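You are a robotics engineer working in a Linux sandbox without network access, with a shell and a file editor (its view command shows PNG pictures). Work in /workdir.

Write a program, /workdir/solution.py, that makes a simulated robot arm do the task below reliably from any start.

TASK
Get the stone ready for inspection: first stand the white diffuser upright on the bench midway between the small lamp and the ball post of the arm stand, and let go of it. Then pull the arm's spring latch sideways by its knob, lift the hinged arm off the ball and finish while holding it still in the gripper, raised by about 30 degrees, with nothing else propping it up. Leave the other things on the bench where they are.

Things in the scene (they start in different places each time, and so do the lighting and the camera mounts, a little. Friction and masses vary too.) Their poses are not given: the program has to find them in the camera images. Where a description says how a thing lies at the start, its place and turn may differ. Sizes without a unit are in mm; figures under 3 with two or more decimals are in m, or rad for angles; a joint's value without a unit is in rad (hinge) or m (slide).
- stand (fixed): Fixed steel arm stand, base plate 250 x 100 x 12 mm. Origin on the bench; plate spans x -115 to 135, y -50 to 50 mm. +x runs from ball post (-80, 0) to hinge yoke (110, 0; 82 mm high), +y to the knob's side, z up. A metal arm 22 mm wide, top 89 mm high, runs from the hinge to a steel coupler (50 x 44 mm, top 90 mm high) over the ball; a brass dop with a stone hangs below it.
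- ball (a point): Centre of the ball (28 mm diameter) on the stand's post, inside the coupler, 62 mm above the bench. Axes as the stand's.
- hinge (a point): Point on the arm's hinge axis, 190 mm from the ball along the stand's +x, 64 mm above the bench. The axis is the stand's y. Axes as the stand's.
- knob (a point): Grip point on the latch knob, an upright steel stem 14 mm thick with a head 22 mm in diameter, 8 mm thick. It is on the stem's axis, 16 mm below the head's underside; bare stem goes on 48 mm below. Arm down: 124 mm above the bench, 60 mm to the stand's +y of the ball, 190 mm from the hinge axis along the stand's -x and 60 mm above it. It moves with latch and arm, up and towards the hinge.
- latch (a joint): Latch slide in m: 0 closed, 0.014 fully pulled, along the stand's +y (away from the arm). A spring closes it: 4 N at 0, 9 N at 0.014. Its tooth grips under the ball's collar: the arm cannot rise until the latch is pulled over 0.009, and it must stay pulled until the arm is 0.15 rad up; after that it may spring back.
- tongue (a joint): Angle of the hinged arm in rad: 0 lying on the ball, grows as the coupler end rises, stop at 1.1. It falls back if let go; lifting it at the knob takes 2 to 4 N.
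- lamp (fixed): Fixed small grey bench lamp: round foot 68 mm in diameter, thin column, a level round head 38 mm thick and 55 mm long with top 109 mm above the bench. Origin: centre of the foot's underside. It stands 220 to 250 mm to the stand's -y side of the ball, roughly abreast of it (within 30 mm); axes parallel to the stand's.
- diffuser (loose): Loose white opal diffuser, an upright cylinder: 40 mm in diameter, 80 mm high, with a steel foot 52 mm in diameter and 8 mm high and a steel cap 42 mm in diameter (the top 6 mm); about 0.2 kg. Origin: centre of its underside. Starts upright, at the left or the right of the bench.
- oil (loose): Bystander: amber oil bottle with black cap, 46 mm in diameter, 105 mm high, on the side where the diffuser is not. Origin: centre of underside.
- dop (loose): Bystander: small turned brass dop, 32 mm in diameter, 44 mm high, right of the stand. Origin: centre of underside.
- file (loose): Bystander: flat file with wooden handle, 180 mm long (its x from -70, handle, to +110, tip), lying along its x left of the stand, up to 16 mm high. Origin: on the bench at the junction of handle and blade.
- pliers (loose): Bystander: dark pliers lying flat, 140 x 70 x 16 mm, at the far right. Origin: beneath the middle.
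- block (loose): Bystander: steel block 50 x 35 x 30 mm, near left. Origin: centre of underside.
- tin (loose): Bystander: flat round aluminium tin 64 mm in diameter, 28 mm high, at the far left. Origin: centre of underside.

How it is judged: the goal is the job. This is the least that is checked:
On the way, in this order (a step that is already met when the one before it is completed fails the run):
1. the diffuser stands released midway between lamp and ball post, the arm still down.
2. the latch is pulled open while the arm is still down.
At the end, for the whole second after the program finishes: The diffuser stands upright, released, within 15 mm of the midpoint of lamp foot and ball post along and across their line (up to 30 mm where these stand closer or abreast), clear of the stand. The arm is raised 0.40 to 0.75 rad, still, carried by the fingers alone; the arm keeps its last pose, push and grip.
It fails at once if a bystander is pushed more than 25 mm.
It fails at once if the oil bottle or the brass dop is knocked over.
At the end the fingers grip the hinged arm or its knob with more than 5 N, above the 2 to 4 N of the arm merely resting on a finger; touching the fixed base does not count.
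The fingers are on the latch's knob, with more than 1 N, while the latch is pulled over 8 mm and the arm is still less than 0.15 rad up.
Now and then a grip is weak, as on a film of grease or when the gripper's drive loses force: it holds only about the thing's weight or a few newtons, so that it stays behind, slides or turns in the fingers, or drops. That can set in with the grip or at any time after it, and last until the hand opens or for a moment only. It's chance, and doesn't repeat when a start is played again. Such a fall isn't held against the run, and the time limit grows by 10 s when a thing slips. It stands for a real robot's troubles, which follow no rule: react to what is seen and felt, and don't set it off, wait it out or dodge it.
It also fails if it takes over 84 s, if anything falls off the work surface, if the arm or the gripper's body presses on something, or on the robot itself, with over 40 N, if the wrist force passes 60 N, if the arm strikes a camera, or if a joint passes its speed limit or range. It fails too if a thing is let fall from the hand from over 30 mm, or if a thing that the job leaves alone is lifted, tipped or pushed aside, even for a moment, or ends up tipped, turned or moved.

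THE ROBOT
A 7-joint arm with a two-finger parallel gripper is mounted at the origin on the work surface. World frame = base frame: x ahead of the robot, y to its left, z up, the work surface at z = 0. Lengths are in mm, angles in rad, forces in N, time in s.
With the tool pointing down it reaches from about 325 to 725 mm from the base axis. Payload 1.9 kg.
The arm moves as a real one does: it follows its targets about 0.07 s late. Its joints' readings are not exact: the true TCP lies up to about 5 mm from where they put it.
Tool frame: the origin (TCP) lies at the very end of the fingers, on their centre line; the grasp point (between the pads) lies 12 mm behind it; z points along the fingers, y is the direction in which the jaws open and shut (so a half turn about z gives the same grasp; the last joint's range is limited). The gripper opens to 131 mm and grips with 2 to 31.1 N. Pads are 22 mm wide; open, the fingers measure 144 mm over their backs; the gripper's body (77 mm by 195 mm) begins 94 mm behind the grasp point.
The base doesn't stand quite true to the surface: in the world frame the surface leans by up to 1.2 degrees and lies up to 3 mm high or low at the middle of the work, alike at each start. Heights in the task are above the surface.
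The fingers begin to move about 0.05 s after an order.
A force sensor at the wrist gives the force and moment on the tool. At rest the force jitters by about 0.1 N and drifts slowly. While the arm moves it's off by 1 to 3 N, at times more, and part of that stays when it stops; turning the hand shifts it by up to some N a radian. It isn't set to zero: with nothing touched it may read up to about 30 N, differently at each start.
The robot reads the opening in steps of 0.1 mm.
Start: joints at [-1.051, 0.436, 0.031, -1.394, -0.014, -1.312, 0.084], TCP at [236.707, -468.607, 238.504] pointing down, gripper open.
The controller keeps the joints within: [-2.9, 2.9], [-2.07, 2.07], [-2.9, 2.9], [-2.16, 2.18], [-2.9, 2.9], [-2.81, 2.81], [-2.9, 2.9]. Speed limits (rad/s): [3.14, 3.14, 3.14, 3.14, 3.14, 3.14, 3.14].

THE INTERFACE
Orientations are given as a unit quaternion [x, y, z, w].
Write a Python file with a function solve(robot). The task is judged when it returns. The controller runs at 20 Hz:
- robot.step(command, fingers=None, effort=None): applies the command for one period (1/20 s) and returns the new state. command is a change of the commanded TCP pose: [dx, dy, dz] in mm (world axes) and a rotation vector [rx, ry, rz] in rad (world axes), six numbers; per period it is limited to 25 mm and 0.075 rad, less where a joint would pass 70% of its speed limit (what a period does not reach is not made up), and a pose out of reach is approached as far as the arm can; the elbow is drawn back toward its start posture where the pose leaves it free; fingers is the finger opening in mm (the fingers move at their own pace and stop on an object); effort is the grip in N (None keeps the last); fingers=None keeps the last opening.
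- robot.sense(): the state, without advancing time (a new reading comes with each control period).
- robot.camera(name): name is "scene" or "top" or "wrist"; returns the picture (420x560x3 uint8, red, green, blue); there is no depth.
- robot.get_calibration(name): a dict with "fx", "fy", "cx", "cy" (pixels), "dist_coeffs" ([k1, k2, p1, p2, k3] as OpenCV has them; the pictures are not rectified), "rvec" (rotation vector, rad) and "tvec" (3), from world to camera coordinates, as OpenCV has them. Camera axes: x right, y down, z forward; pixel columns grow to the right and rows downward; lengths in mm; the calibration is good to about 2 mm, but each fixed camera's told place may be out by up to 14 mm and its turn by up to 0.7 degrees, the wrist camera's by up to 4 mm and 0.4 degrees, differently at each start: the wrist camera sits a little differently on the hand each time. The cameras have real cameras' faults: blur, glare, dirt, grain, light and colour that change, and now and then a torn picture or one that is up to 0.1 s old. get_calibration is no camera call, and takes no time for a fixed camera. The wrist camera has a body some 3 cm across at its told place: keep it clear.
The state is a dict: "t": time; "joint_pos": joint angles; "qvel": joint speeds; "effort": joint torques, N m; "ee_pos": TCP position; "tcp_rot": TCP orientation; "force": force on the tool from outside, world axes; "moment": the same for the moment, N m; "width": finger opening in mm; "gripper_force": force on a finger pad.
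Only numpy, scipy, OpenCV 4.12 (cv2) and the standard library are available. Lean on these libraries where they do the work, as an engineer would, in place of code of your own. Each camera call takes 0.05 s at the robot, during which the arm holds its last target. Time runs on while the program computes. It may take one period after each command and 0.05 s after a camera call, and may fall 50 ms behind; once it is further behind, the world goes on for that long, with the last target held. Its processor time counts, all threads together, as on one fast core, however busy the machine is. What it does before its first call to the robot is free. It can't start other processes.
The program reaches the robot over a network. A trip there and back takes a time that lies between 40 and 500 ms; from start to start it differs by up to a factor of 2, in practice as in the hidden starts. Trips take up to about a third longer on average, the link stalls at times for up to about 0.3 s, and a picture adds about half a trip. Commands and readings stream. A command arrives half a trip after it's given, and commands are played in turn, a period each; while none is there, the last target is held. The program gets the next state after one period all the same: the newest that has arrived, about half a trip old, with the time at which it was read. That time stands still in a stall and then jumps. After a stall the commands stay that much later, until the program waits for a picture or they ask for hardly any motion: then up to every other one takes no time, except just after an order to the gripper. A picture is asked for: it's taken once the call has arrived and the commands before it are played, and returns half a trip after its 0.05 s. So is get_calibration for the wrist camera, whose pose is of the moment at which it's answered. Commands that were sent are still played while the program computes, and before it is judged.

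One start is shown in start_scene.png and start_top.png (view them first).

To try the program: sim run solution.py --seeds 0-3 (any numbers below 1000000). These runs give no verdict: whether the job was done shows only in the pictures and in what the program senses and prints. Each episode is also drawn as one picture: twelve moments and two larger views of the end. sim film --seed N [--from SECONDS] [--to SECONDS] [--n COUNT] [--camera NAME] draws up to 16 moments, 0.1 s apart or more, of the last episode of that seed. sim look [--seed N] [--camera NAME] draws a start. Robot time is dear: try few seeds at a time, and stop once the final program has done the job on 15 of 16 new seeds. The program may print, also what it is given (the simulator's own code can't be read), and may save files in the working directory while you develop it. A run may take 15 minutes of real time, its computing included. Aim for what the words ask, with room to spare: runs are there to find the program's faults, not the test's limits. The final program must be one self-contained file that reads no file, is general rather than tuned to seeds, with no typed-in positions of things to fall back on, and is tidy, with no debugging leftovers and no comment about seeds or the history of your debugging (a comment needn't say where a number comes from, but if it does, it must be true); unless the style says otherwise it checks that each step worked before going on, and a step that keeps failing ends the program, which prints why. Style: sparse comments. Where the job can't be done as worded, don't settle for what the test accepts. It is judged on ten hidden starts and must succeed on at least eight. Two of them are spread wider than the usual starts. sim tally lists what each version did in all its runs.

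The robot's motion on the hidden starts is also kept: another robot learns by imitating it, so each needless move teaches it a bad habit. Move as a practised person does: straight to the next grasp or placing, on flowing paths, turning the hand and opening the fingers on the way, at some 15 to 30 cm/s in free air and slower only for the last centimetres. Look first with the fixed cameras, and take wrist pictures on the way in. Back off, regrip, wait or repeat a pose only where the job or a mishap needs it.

View /workdir/start_scene.png

View /workdir/start_top.png

```bash
cd /workdir; ls -la; sim --help; sim run --help; sim look --help; sim film --help; nproc; python3 -c "import matplotlib; print('mpl')"; python3 --version
```

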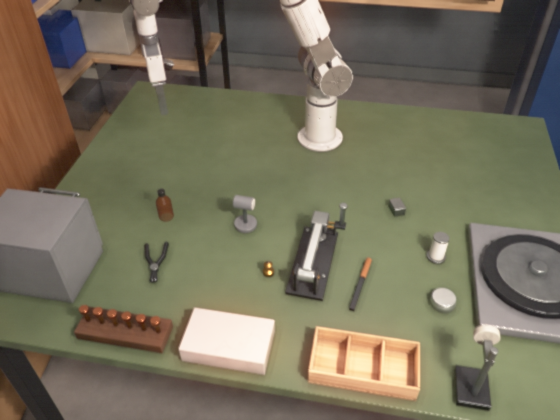

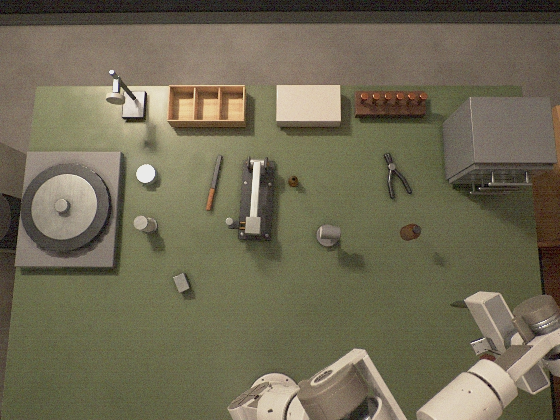

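```text
total 704
drwxr-xr-x  3 agent agent   4096 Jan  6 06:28 .
drwxr-xr-x 23 root  root    4096 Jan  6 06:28 ..
drwxr-xr-x  2 agent agent   4096 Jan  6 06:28 pics
-rw-r--r--  1 agent agent 255548 Jan  1  1970 start_scene.png
-rw-r--r--  1 agent agent 449862 Jan  1  1970 start_top.png
usage: sim [-h] {run,look,film,tally} ...

positional arguments:
  {run,look,film,tally}

options:
  -h, --help            show this help message and exit
usage: sim run [-h] [--seeds SEEDS] [--film] program

positional arguments:
  program

options:
  -h, --help     show this help message and exit
  --seeds SEEDS
  --film
usage: sim look [-h] [--seed SEED] [--camera CAMERA]

options:
  -h, --help       show this help message and exit
  --seed SEED
  --camera CAMERA
usage: sim film [-h] [--seed SEED] [--from START] [--to STOP] [--n N]
                [--camera CAMERA]

options:
  -h, --help       show this help message and exit
  --seed SEED
  --from START
  --to STOP
  --n N
  --camera CAMERA
4
Python 3.13.15
Traceback (most recent call last):
  File "<string>", line 1, in <module>
    import matplotlib; print('mpl')
    ^^^^^^^^^^^^^^^^^
ModuleNotFoundError: No module named 'matplotlib'
```

```bash
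cd /workdir; ls pics; for s in 0 1 2; do sim look --seed $s --camera top; done; sim look --seed 0 --camera wrist; sim look --seed 0 --camera scene;  sim look --seed 0; ls -la pics; sim tally
```

```text
picture: /workdir/pics/look_1.png
picture: /workdir/pics/look_2.png
picture: /workdir/pics/look_3.png
picture: /workdir/pics/look_4.png
picture: /workdir/pics/look_5.png
picture: /workdir/pics/look_6.png
total 2052
drwxr-xr-x 2 agent agent   4096 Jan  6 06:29 .
drwxr-xr-x 3 agent agent   4096 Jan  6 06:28 ..
-rw-r--r-- 1 agent agent 274753 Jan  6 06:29 look_1.png
-rw-r--r-- 1 agent agent 285142 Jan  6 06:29 look_2.png
-rw-r--r-- 1 agent agent 444617 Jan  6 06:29 look_3.png
-rw-r--r-- 1 agent agent 276890 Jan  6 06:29 look_4.png
-rw-r--r-- 1 agent agent 400393 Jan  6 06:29 look_5.png
-rw-r--r-- 1 agent agent 400393 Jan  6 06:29 look_6.png
no runs yet
```

```bash
cd /workdir; cat > mont.py <<'E'
import cv2,sys,numpy as np
out,nc=sys.argv[1],int(sys.argv[2]); ims=[cv2.imread(f) for f in sys.argv[3:]]
while len(ims)%nc: ims.append(ims[0]*0)
cv2.imwrite(out,np.vstack([np.hstack(ims[i:i+nc]) for i in range(0,len(ims),nc)]))
E
python3 mont.py m.png 3 pics/look_[1-6].png
python3 -c "
import cv2
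a=cv2.imread('start_top.png')[130:310,110:440];b=cv2.imread('start_scene.png')[170:350,140:470]
import numpy as np
cv2.imwrite('z.png',cv2.resize(np.vstack([a,b]),None,fx=4,fy=4,interpolation=cv2.INTER_CUBIC))"
```

View /workdir/m.png

View /workdir/z.png

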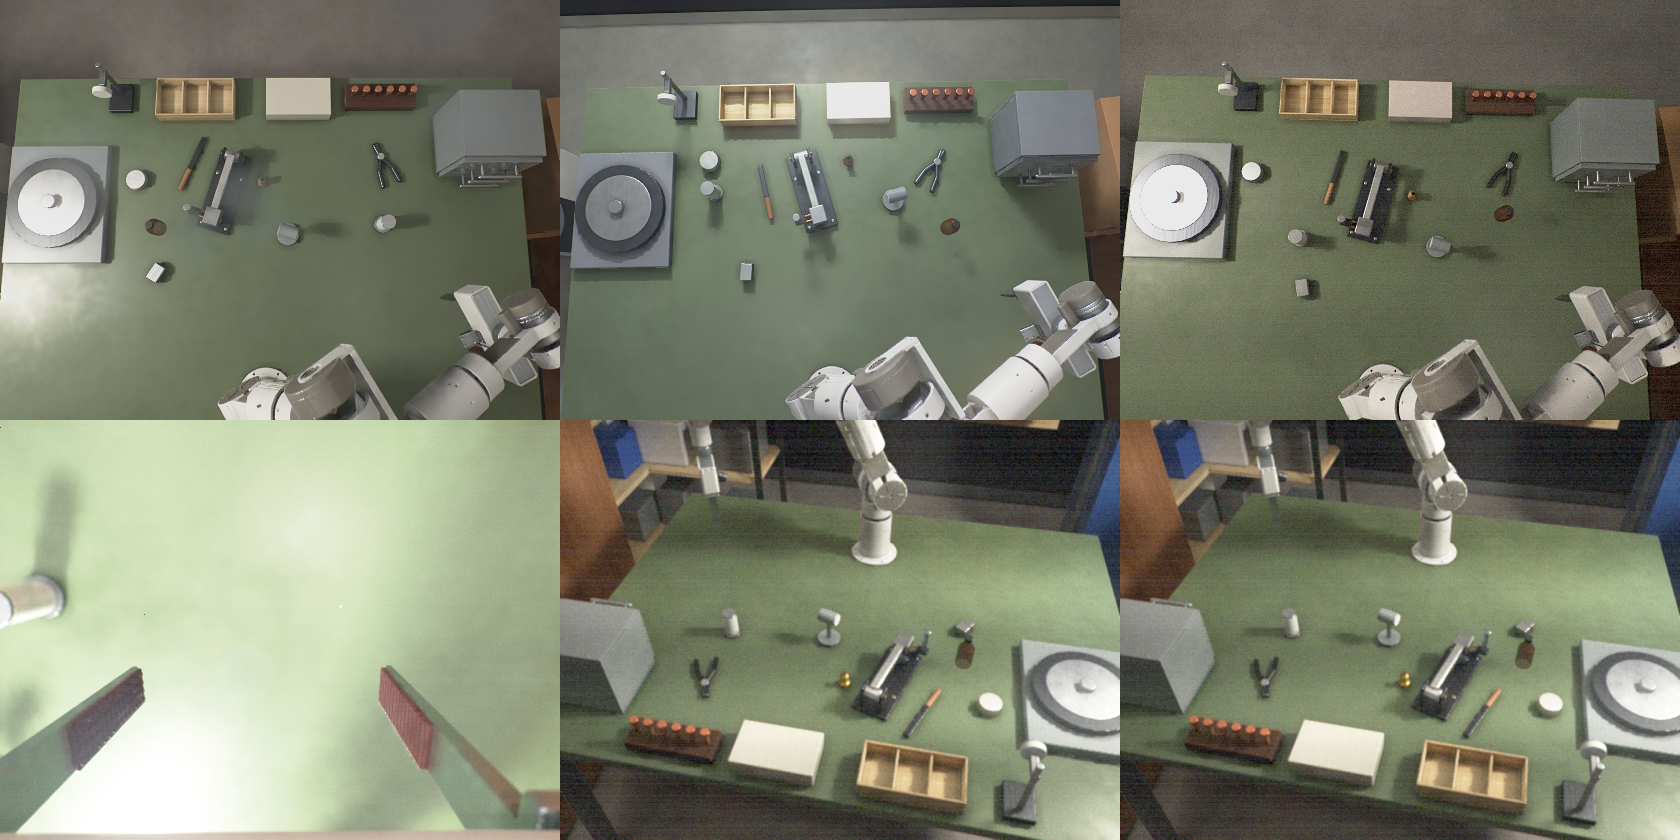

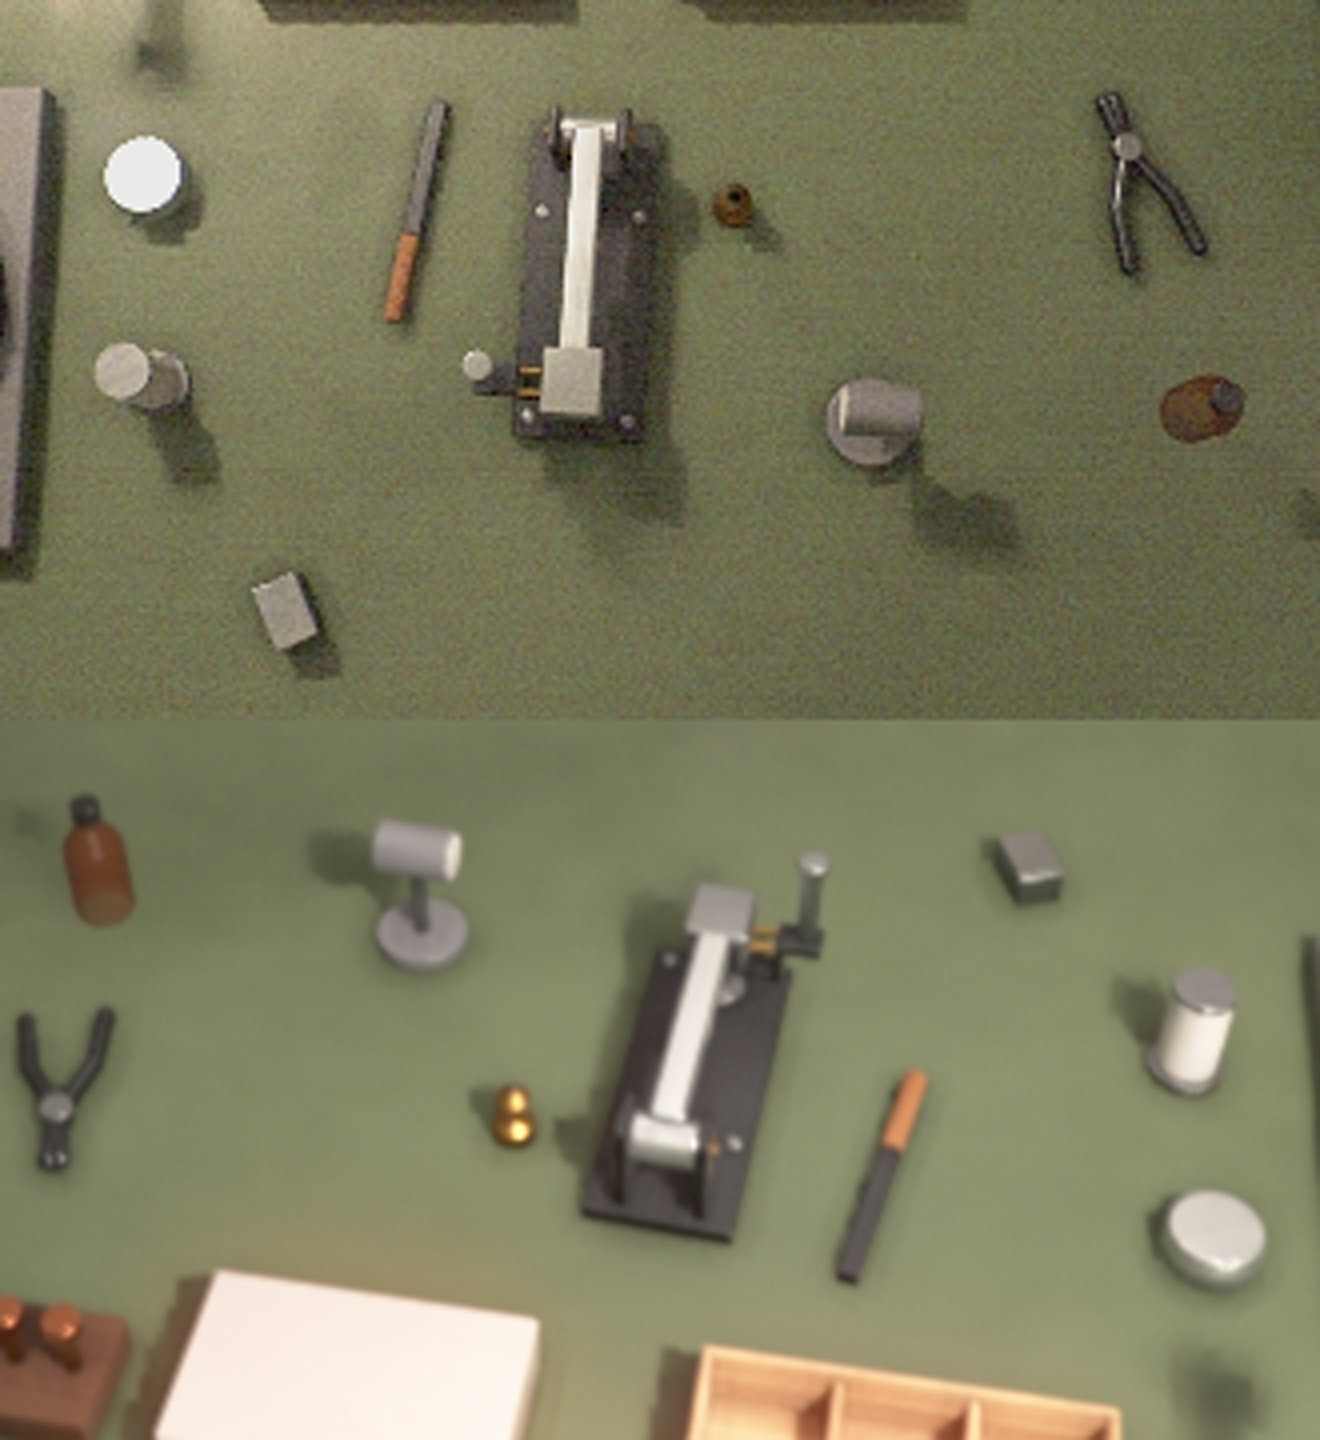

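```bash
cd /workdir; mkdir -p data; cat > survey.py <<'E'
import numpy as np, pickle, time, os
from scipy.spatial.transform import Rotation as R
def solve(robot):
    log=[];pics=[]
    s=robot.sense(); print(s)
    def pic(n):
        t0=robot.sense()['t']; im=robot.camera(n); c=robot.get_calibration(n); s=robot.sense()
        pics.append((n,im,c,s)); print(n,t0,s['t'],c if len(pics)<4 else '')
    for n in('top','scene','wrist'): pic(n)
    p=np.array(s['ee_pos'],float); r=R.from_quat(s['tcp_rot'])
    def go(p1,r1,T,f=None):
        nonlocal p,r
        n=int(T*20); dp=np.array(p1)-p; dr=(r1*r.inv()).as_rotvec(); u=np.linspace(0,1,n+1); u=np.diff(u*u*(3-2*u))
        for k in u:
            log.append(robot.step(np.r_[dp*k,dr*k],f))
        p=np.array(p1,float); r=r1
        for _ in range(4): log.append(robot.step(np.zeros(6),f))
    r0=r; print(r0.as_matrix().round(2))
    yaw0=np.arctan2(r0.as_matrix()[1,0],r0.as_matrix()[0,0]); print(yaw0)
    rd=R.from_euler('z',1.12)*r0
    go([430,-300,240],rd,1.6,80); pic('wrist')
    go([450,-60,240],rd,1.5,60); pic('wrist')
    go([450,110,220],rd,1.3,40); pic('wrist'); pic('scene'); pic('top')
    go([430,110,220],R.from_euler('y',-0.7)*rd,1.5,14); pic('wrist'); pic('scene')
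    go([450,140,220],R.from_euler('x',-0.6)*rd,1.5,50); pic('wrist'); pic('scene')
    pickle.dump((log,pics),open('data/survey_%d.pkl'%len(os.listdir('data')),'wb'))
    for l in log[::12]: print(round(l['t'],2),np.round(l['joint_pos'],2),np.round(l['ee_pos']),np.round(l['force'],1),l['width'],l['gripper_force'])
E
sim run survey.py --seeds 0
```

```text
seed 0: ran (13.57 s)
  peaks (forces smoothed over 0.04 s; joint_speed as a share of its limit): {'wrist_N': 0.74, 'joint_speed': 0.71}
  printed:
    {'t': 0.0, 'joint_pos': array([-1.05143763,  0.4357154 ,  0.03268244, -1.399843  , -0.01183124,
           -1.31243994,  0.08370427]), 'qvel': array([-0.00125952, -0.00050367, -0.00104006,  0.00025356,  0.00024691,
            0.00075678,  0.00017455]), 'effort': array([ 2.58112820e-01, -2.60130953e+01, -1.52216056e+00,  8.69317234e+00,
           -6.52839326e-01, -1.26668325e-02,  1.20679029e-02]), 'ee_pos': array([ 236.406267  , -465.82014644,  236.26606254]), 'tcp_rot': array([ 0.85188934, -0.52371137, -0.00222225, -0.00245055]), 'force': array([  4.99067485,   9.74947735, -16.34041471]), 'moment': array([ 0.29735981, -0.01830359,  0.07797007]), 'gripper_force': 0.0, 'width': 131.246}
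    top 0.0 0.1833 {'fx': 405.74333333333334, 'fy': 405.88916666666665, 'cx': 281.18, 'cy': 209.58166666666665, 'dist_coeffs': array([ 8.700e-03, -5.664e-02, -3.500e-04,  8.000e-05,  3.764e-02]), 'rvec': array([ 2.14156394, -2.16778881,  0.16402402]), 'tvec': array([ -38.6176097 ,  544.67368675, 1175.41896721])}
    scene 0.1833 0.4417 {'fx': 535.2666666666668, 'fy': 535.0216666666666, 'cx': 276.6183333333333, 'cy': 212.91833333333335, 'dist_coeffs': array([0., 0., 0., 0., 0.]), 'rvec': array([ 1.58247675,  1.92336003, -0.83316709]), 'tvec': array([ 120.41629245, -268.27877612, 1912.91683827])}
    wrist 0.4417 0.8167 {'fx': 338.93125000000003, 'fy': 338.4675, 'cx': 288.03125, 'cy': 212.69375, 'dist_coeffs': array([-0.05678,  0.06827, -0.00022,  0.00083, -0.02181]), 'rvec': array([-0.71254431,  2.98014529,  0.37020499]), 'tvec': array([-15.39362162, 474.83094843, 546.79791835])}
    [[ 0.45 -0.89 -0.  ]
     [-0.89 -0.45  0.01]
     [-0.01 -0.   -1.  ]]
    -1.1024043622599007
    wrist 2.6167 3.0167 
    wrist 4.7167 5.1167 
    wrist 6.625 7.0 
    scene 7.0 7.2417 
    top 7.2417 7.5083 
    wrist 9.2083 9.6 
    scene 9.6 9.8417 
    wrist 11.55 11.95 
    scene 11.95 12.2 
    0.88 [-1.05  0.44  0.03 -1.4  -0.01 -1.31  0.08] [ 236. -466.  236.] [  5.    9.9 -16.3] 131.246 0.0
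    1.47 [-0.99  0.4   0.08 -1.44 -0.03 -1.3  -0.02] [ 274. -436.  239.] [  4.6   9.7 -16.6] 80.008 0.0
    2.08 [-0.82  0.37  0.21 -1.48 -0.08 -1.3  -0.32] [ 379. -345.  241.] [  4.3   9.7 -16.8] 80.008 0.0
    3.07 [-0.71  0.4   0.24 -1.44 -0.1  -1.32 -0.48] [ 430. -303.  242.] [  3.9   9.4 -16.4] 80.008 0.0
    3.67 [-0.6   0.34  0.21 -1.51 -0.07 -1.29 -0.4 ] [ 435. -250.  243.] [  3.8   9.1 -16.6] 60.006 0.0
    4.26 [-0.34  0.25  0.21 -1.64 -0.05 -1.26 -0.14] [ 446. -117.  243.] [  4.2   8.9 -16. ] 60.006 0.0
    5.27 [-0.2   0.24  0.18 -1.65 -0.05 -1.25 -0.02] [450. -63. 242.] [  4.1   9.3 -16.4] 60.006 0.0
    5.87 [-0.05  0.24  0.18 -1.68 -0.04 -1.23  0.12] [450.   4. 234.] [  4.1   8.8 -16.3] 40.004 0.0
    6.47 [ 0.15  0.27  0.2  -1.67 -0.05 -1.2   0.34] [450. 102. 223.] [  3.5   9.6 -16.2] 40.004 0.0
    7.96 [ 0.22  0.24  0.14 -1.72 -0.06 -1.13  0.36] [449. 108. 222.] [  4.1   9.5 -16.3] 14.385 0.0
    8.56 [ 0.44  0.02  0.02 -2.11 -0.3  -0.65  0.65] [438. 107. 224.] [  4.2   9.2 -16.5] 13.974 0.0
    9.15 [ 1.53  0.27 -1.02 -2.16 -0.25 -0.33  0.79] [430. 110. 217.] [  4.1   9.3 -16.8] 13.974 0.0
    10.4 [ 1.4   0.32 -0.9  -2.03 -0.18 -0.53  0.71] [433. 111. 217.] [  3.7   9.5 -16.7] 49.867999999999995 0.0
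    11.0 [ 1.03  0.6  -0.58 -1.53 -0.12 -1.21  0.57] [445. 130. 215.] [  4.3   9.3 -17. ] 50.005 0.0
seed 0 drawn, picture: /workdir/pics/film_1_0.png
1 run
```

```bash
cd /workdir; cat > a1.py <<'E'
import pickle,cv2,numpy as np
from scipy.spatial.transform import Rotation as R
log,pics=pickle.load(open('data/survey_0.pkl','rb'))
ims=[]
for i,(n,im,c,s) in enumerate(pics):
    Rc=cv2.Rodrigues(c['rvec'])[0]; C=-Rc.T@c['tvec']
    if n=='wrist':
        Rt=R.from_quat(s['tcp_rot']).as_matrix(); print(i,Rt.T@(C-s['ee_pos']),(Rt.T@Rc.T).round(3))
    else: print(n,C)
    if i>2: ims.append(im[...,::-1])
cv2.imwrite('m.png',np.vstack([np.hstack(ims[i:i+3]) for i in (0,3,6)]))
E
python3 a1.py
```

View /workdir/m.png

View /workdir/pics/film_1_0.png

```text
top [ 375.32962186  -29.26081072 1240.17820219]
scene [1576.58285228  180.6198774  1107.92029728]
2 [  70.48358033   16.13656782 -178.47245399] [[ 0.001 -0.971 -0.238]
 [ 1.     0.001 -0.   ]
 [ 0.    -0.238  0.971]]
3 [  70.47658522   16.14544887 -178.46821117] [[ 0.001 -0.971 -0.238]
 [ 1.     0.001 -0.   ]
 [ 0.    -0.238  0.971]]
4 [  70.47972002   16.13637611 -178.47019994] [[ 0.001 -0.971 -0.238]
 [ 1.     0.001 -0.   ]
 [ 0.    -0.238  0.971]]
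5 [  70.48334334   16.13562612 -178.46774827] [[ 0.001 -0.971 -0.238]
 [ 1.     0.001 -0.   ]
 [ 0.    -0.238  0.971]]
scene [1576.58285228  180.6198774  1107.92029728]
top [ 375.32962186  -29.26081072 1240.17820219]
8 [  70.48720132   16.13204766 -178.47197828] [[ 0.001 -0.971 -0.238]
 [ 1.     0.001 -0.   ]
 [ 0.    -0.238  0.971]]
scene [1576.58285228  180.6198774  1107.92029728]
10 [  70.48336194   16.13447974 -178.47308902] [[ 0.001 -0.971 -0.238]
 [ 1.     0.001 -0.   ]
 [ 0.    -0.238  0.971]]
scene [1576.58285228  180.6198774  1107.92029728]
```

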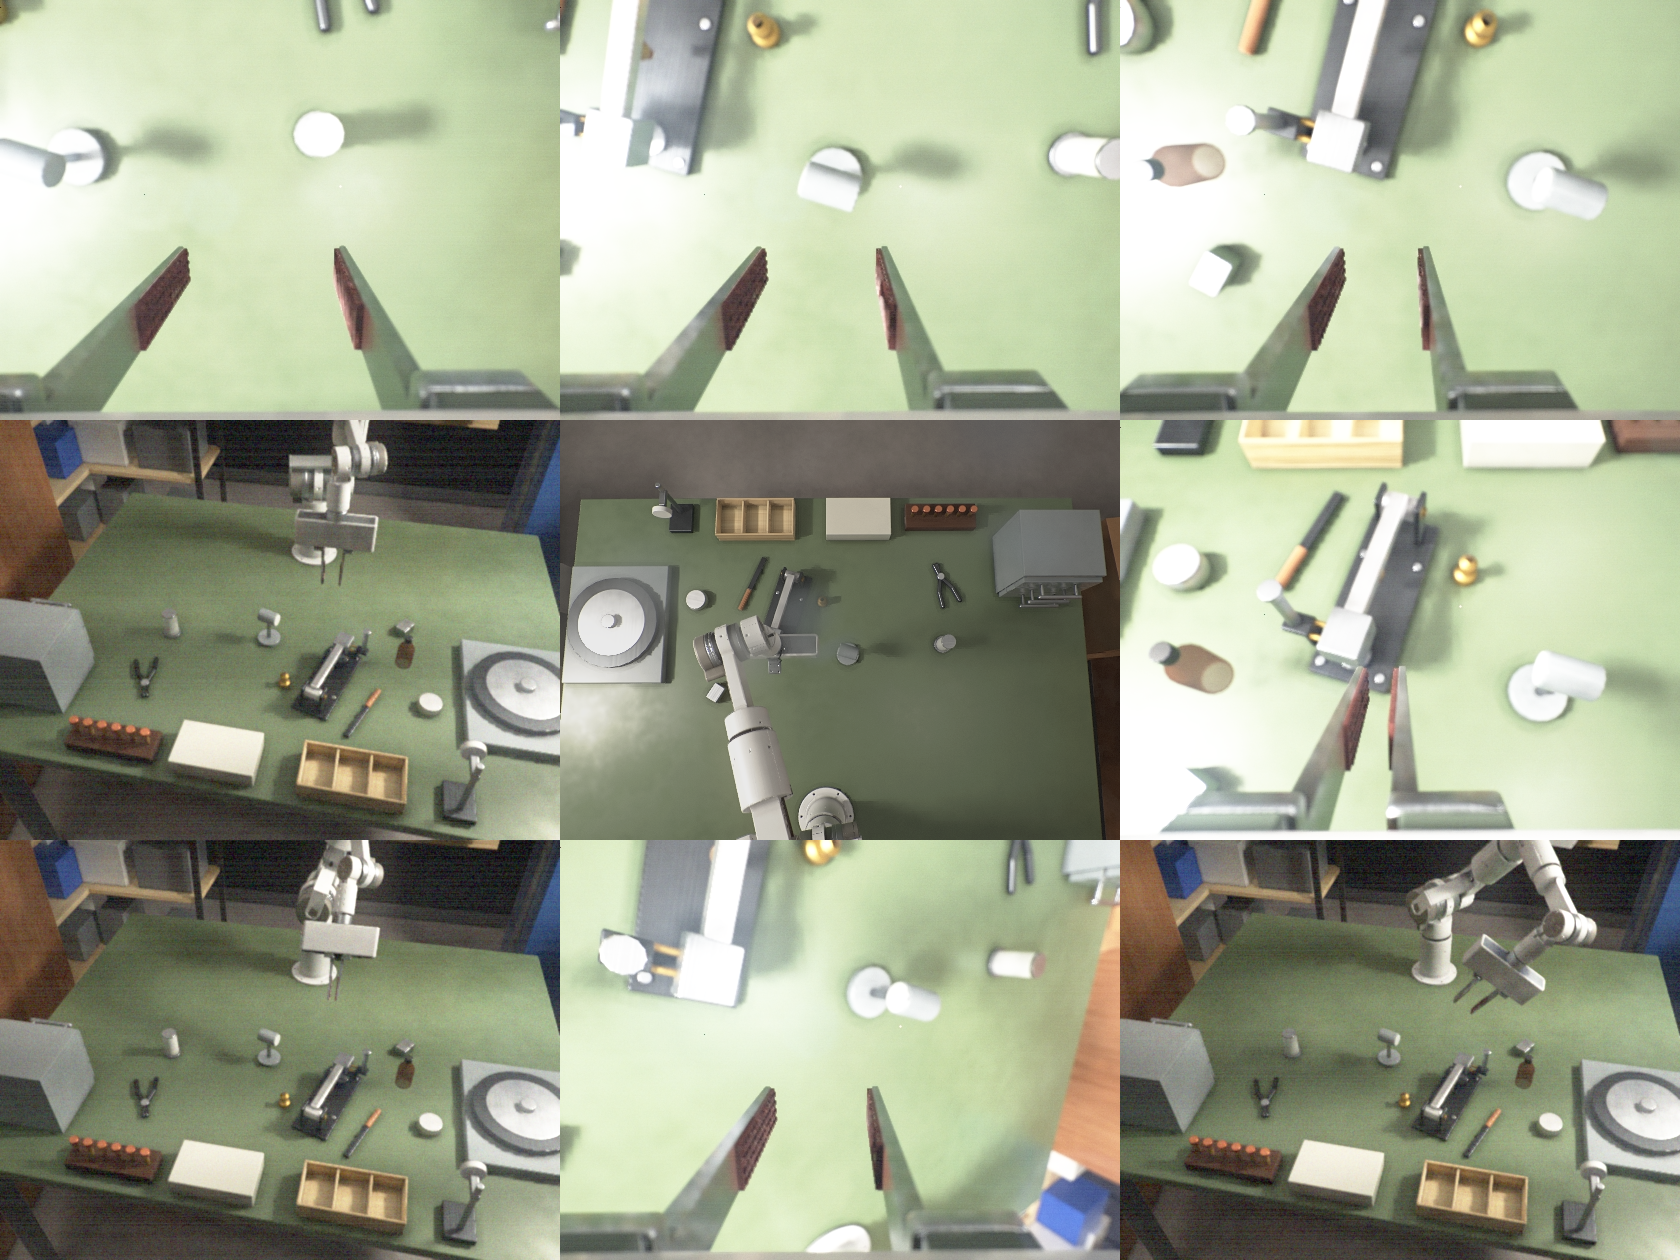

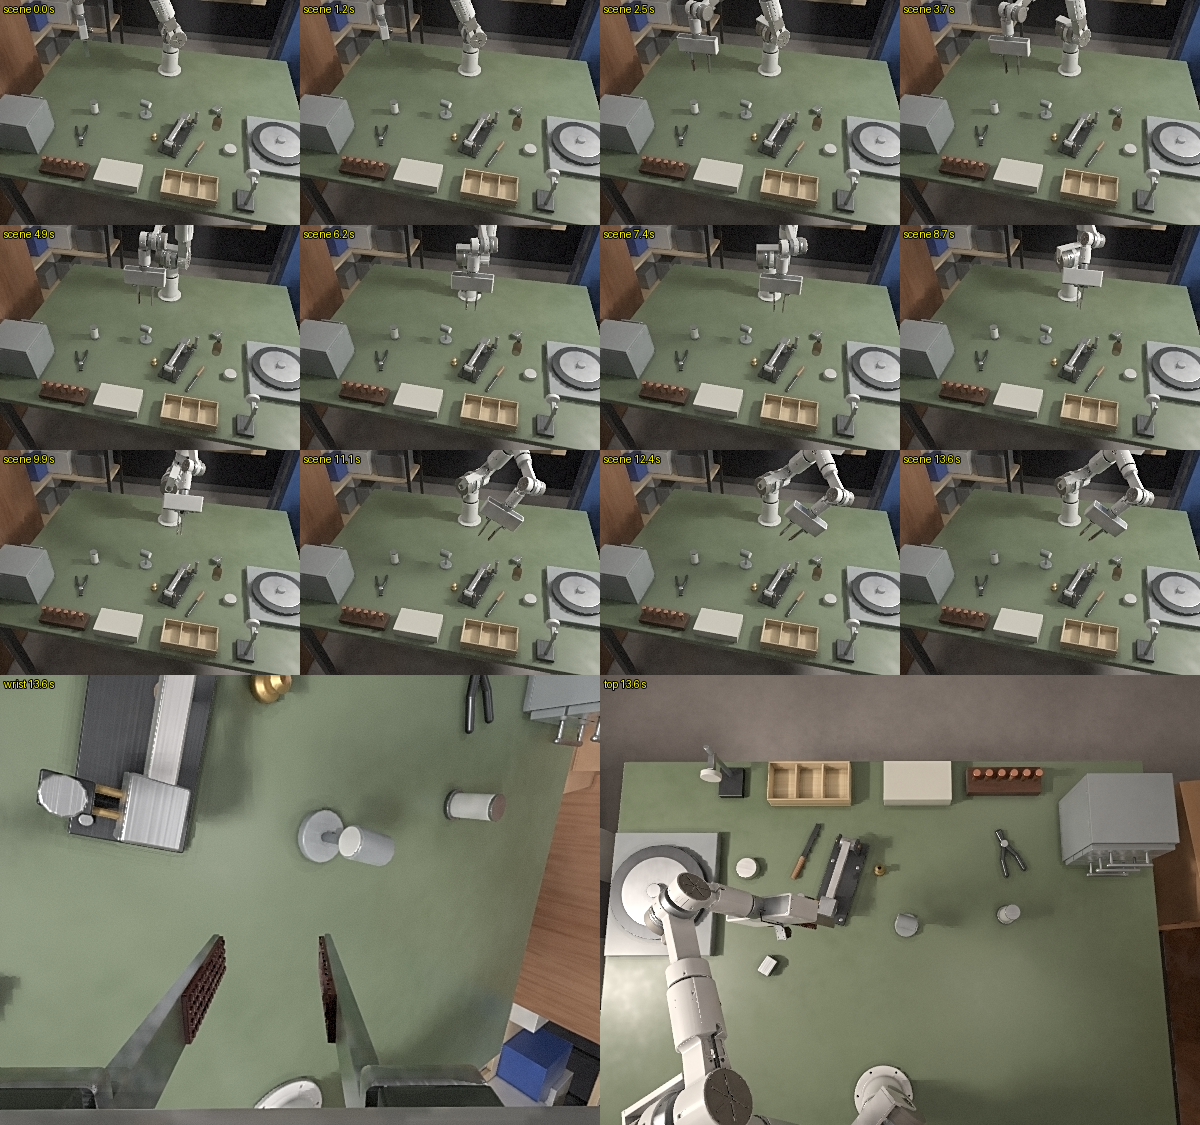

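```bash
cd /workdir; cat > kin.py <<'E'
import pickle,numpy as np
from scipy.spatial.transform import Rotation as R
from scipy.optimize import least_squares
def fk(q,L):
    T=np.eye(3);p=np.zeros(3)
    d1,a,b,c,o1,o2,o3=L
    offs=[(0,0,d1),(0,0,0),(0,0,0),(o1,0,a),(o2,0,0),(0,0,b),(o3,0,0)]
    ax=[(0,0,1),(0,1,0),(0,0,1),(0,-1,0),(0,0,1),(0,-1,0),(0,0,1)]
    for i in range(7):
        p=p+T@offs[i]; T=T@R.from_rotvec(np.array(ax[i])*q[i]).as_matrix()
    return p+T@[0,0,c],T
if __name__=='__main__':
    log,pics=pickle.load(open('data/survey_0.pkl','rb'))
    f=lambda L:np.concatenate([fk(s['joint_pos'],L)[0]-s['ee_pos'] for s in log[::3]])
    r=least_squares(f,[300,400,400,300,0,0,0]);print(r.x,np.abs(r.fun).max())
    s=log[-1];print((fk(s['joint_pos'],r.x)[1].T@R.from_quat(s['tcp_rot']).as_matrix()).round(3))
    import cv2
    cv2.imwrite('z.png',np.vstack([cv2.resize(pics[i][1][225:420,120:440,::-1],None,fx=4,fy=4,interpolation=cv2.INTER_CUBIC) for i in (5,8)]))
E
python3 kin.py
mkdir -p looks; for s in $(seq 10 29); do f=$(sim look --seed $s --camera top | cut -d' ' -f2); mv $f looks/top_$s.png; done
python3 -c "
import cv2,numpy as np
I=[cv2.imread(f'looks/top_{s}.png')[110:330,60:500] for s in range(10,30)]
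cv2.imwrite('m.png',np.vstack([np.hstack(I[i:i+4]) for i in range(0,20,4)]))"
```

View /workdir/m.png

View /workdir/z.png

```text
[429.91890716 537.81593226 402.87465697 425.67985742  17.03208732
 149.78176998  46.84368039] 44.730186296967844
[[-1. -0.  0.]
 [ 0. -1. -0.]
 [ 0.  0.  1.]]
```

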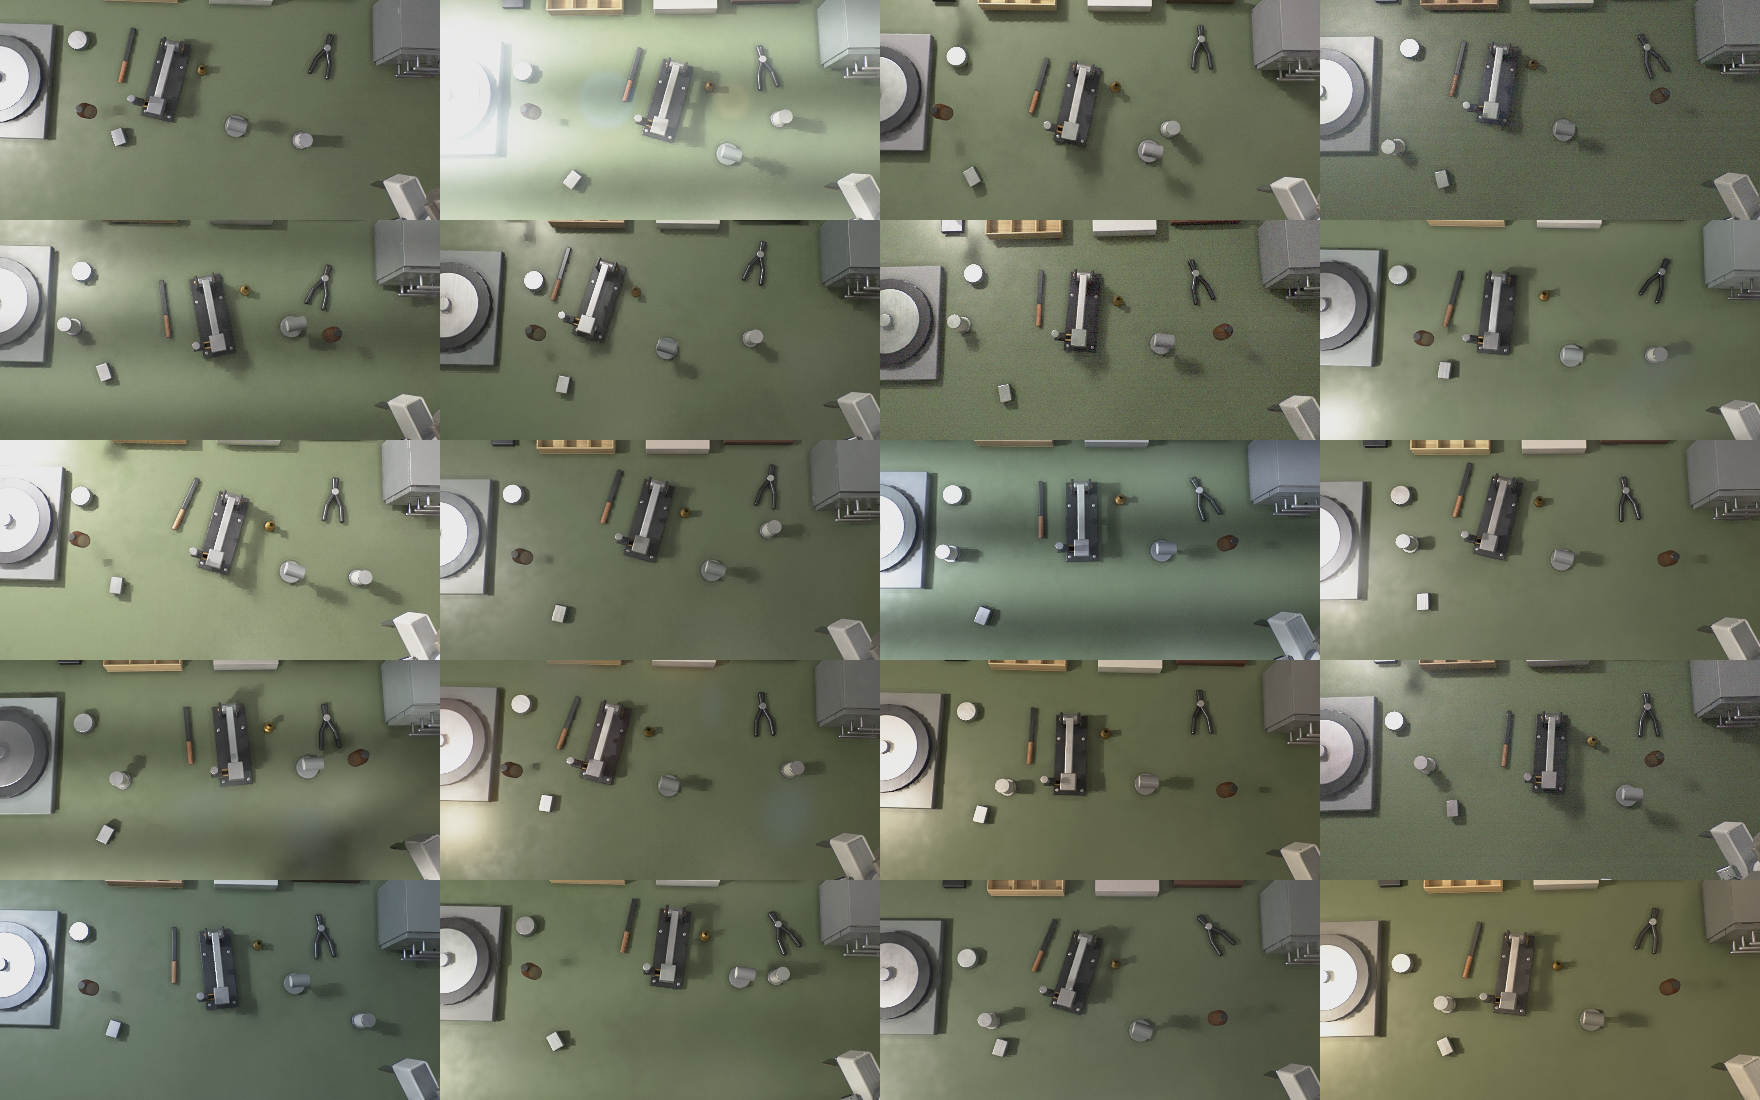

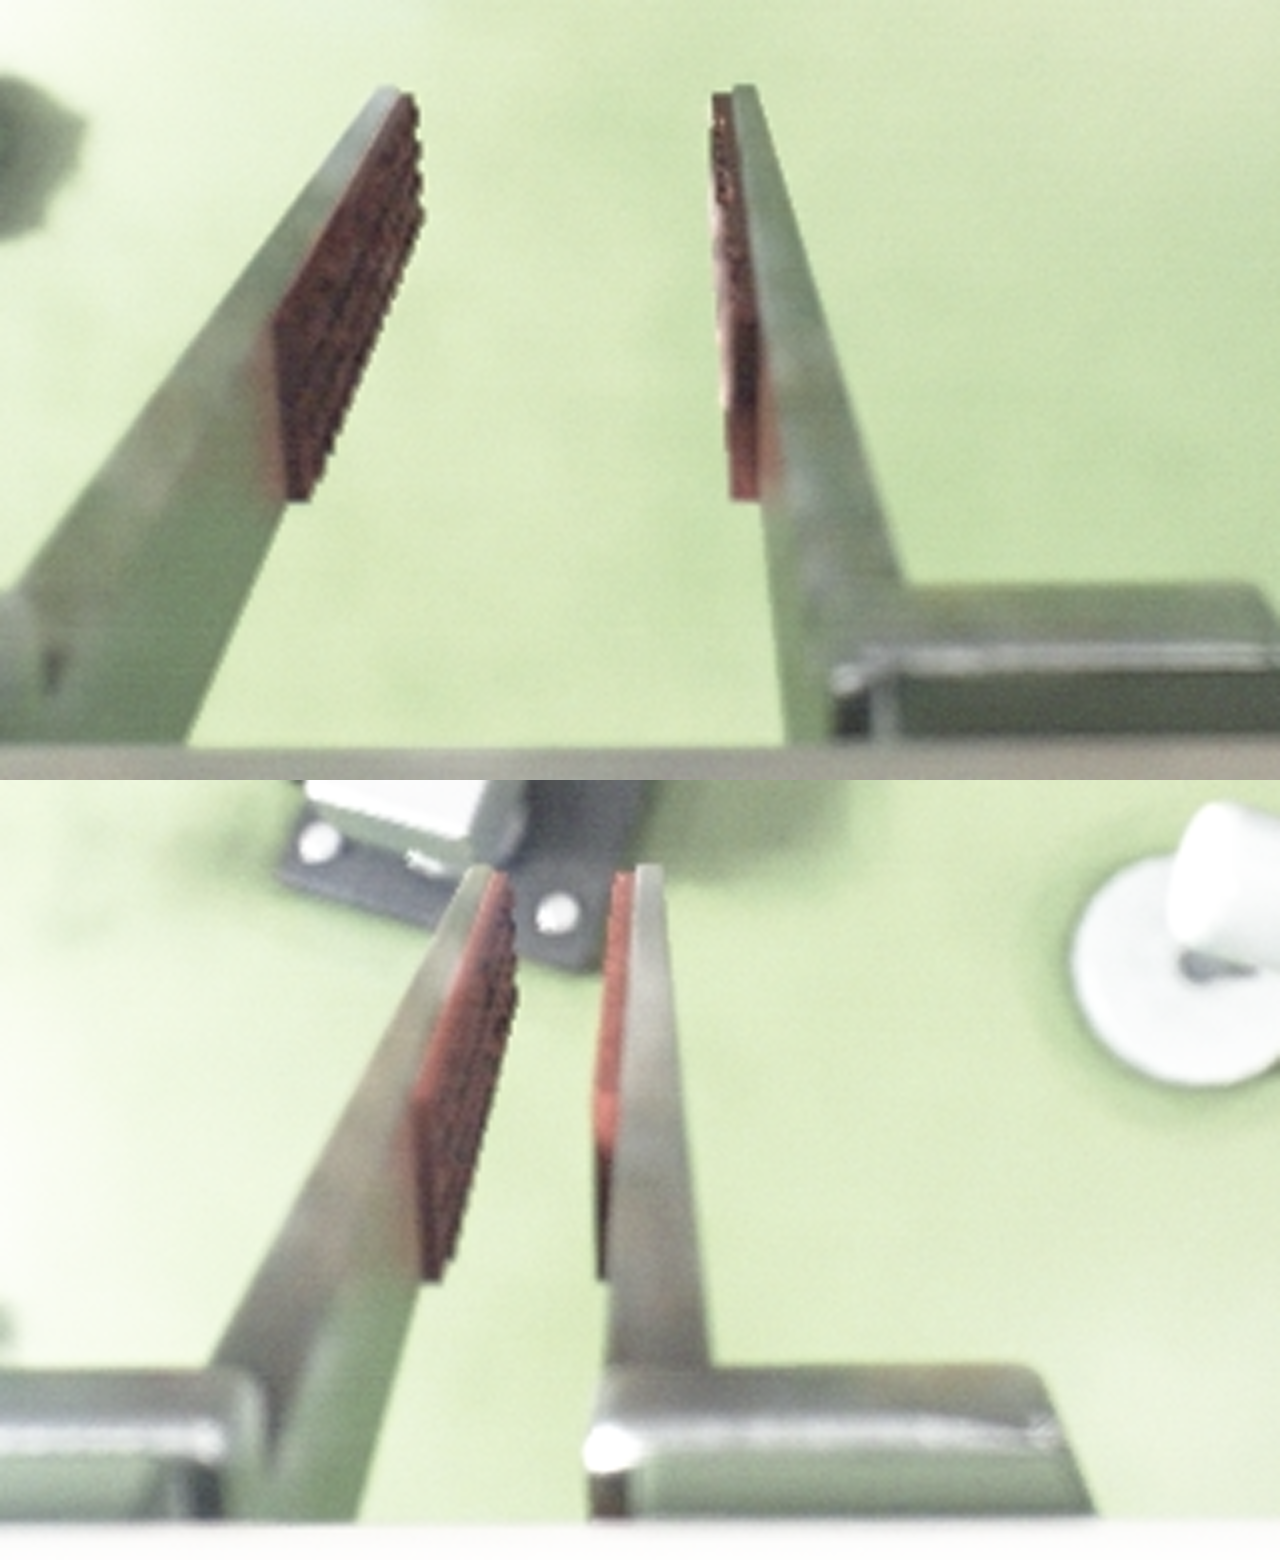

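```bash
cd /workdir; cat > kin.py <<'E'
import pickle,numpy as np
from scipy.spatial.transform import Rotation as R
ax=np.array([(0,0,1),(0,1,0),(0,0,1),(0,-1,0),(0,0,1),(0,-1,0),(0,0,1)],float)
def frames(q):
    T=np.eye(3);o=[T]
    for i in range(7): T=T@R.from_rotvec(ax[i]*q[i]).as_matrix(); o.append(T)
    return o
if __name__=='__main__':
    log,pics=pickle.load(open('data/survey_0.pkl','rb'))
    A=np.vstack([np.hstack(frames(s['joint_pos'])) for s in log]); b=np.concatenate([s['ee_pos'] for s in log])
    x=np.linalg.lstsq(A,b,rcond=1e-7)[0]; print(x.reshape(-1,3).round(1),np.abs(A@x-b).max())
E
python3 kin.py
cat > snap.py <<'E'
import pickle,os
def solve(robot):
    pics=[(n,robot.camera(n),robot.get_calibration(n),robot.sense()) for n in ('top','scene','wrist')]
    pickle.dump(pics,open('data/snap_%02d.pkl'%len([f for f in os.listdir('data') if f.startswith('snap')]),'wb'))
    print(robot.sense()['t'])
E
for s in 11 12 13 15 20 22 27 28; do sim run snap.py --seeds $s | head -4|tr '\n' ' '; echo; done
```

```text
[[ -0.   -0.  140.9]
 [ -0.   41.5 140.9]
 [  0.   41.5 213.1]
 [ -0.  -37.2 213.1]
 [  0.  -37.2 176.3]
 [ -0.  -23.3 176.3]
 [ -0.  -23.3 169.3]
 [ -0.    0.  169.3]] 1.9895196601282805e-12
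seed 11: ran (2.16 s)   peaks (forces smoothed over 0.04 s; joint_speed as a share of its limit): {'wrist_N': 0.03, 'joint_speed': 0.0}   printed:     0.7917 
seed 12: ran (2.01 s)   peaks (forces smoothed over 0.04 s; joint_speed as a share of its limit): {'wrist_N': 0.03, 'joint_speed': 0.0}   printed:     0.6583 
seed 13: ran (2.06 s)   peaks (forces smoothed over 0.04 s; joint_speed as a share of its limit): {'wrist_N': 0.03, 'joint_speed': 0.0}   printed:     0.7083 
seed 15: ran (1.97 s)   peaks (forces smoothed over 0.04 s; joint_speed as a share of its limit): {'wrist_N': 0.03, 'joint_speed': 0.0}   printed:     0.625 
seed 20: ran (1.97 s)   peaks (forces smoothed over 0.04 s; joint_speed as a share of its limit): {'wrist_N': 0.03, 'joint_speed': 0.0}   printed:     0.625 
seed 22: ran (2.1 s)   peaks (forces smoothed over 0.04 s; joint_speed as a share of its limit): {'wrist_N': 0.03, 'joint_speed': 0.0}   printed:     0.7417 
seed 27: ran (2.01 s)   peaks (forces smoothed over 0.04 s; joint_speed as a share of its limit): {'wrist_N': 0.03, 'joint_speed': 0.0}   printed:     0.6583 
seed 28: ran (1.9 s)   peaks (forces smoothed over 0.04 s; joint_speed as a share of its limit): {'wrist_N': 0.03, 'joint_speed': 0.0}   printed:     0.5583
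```

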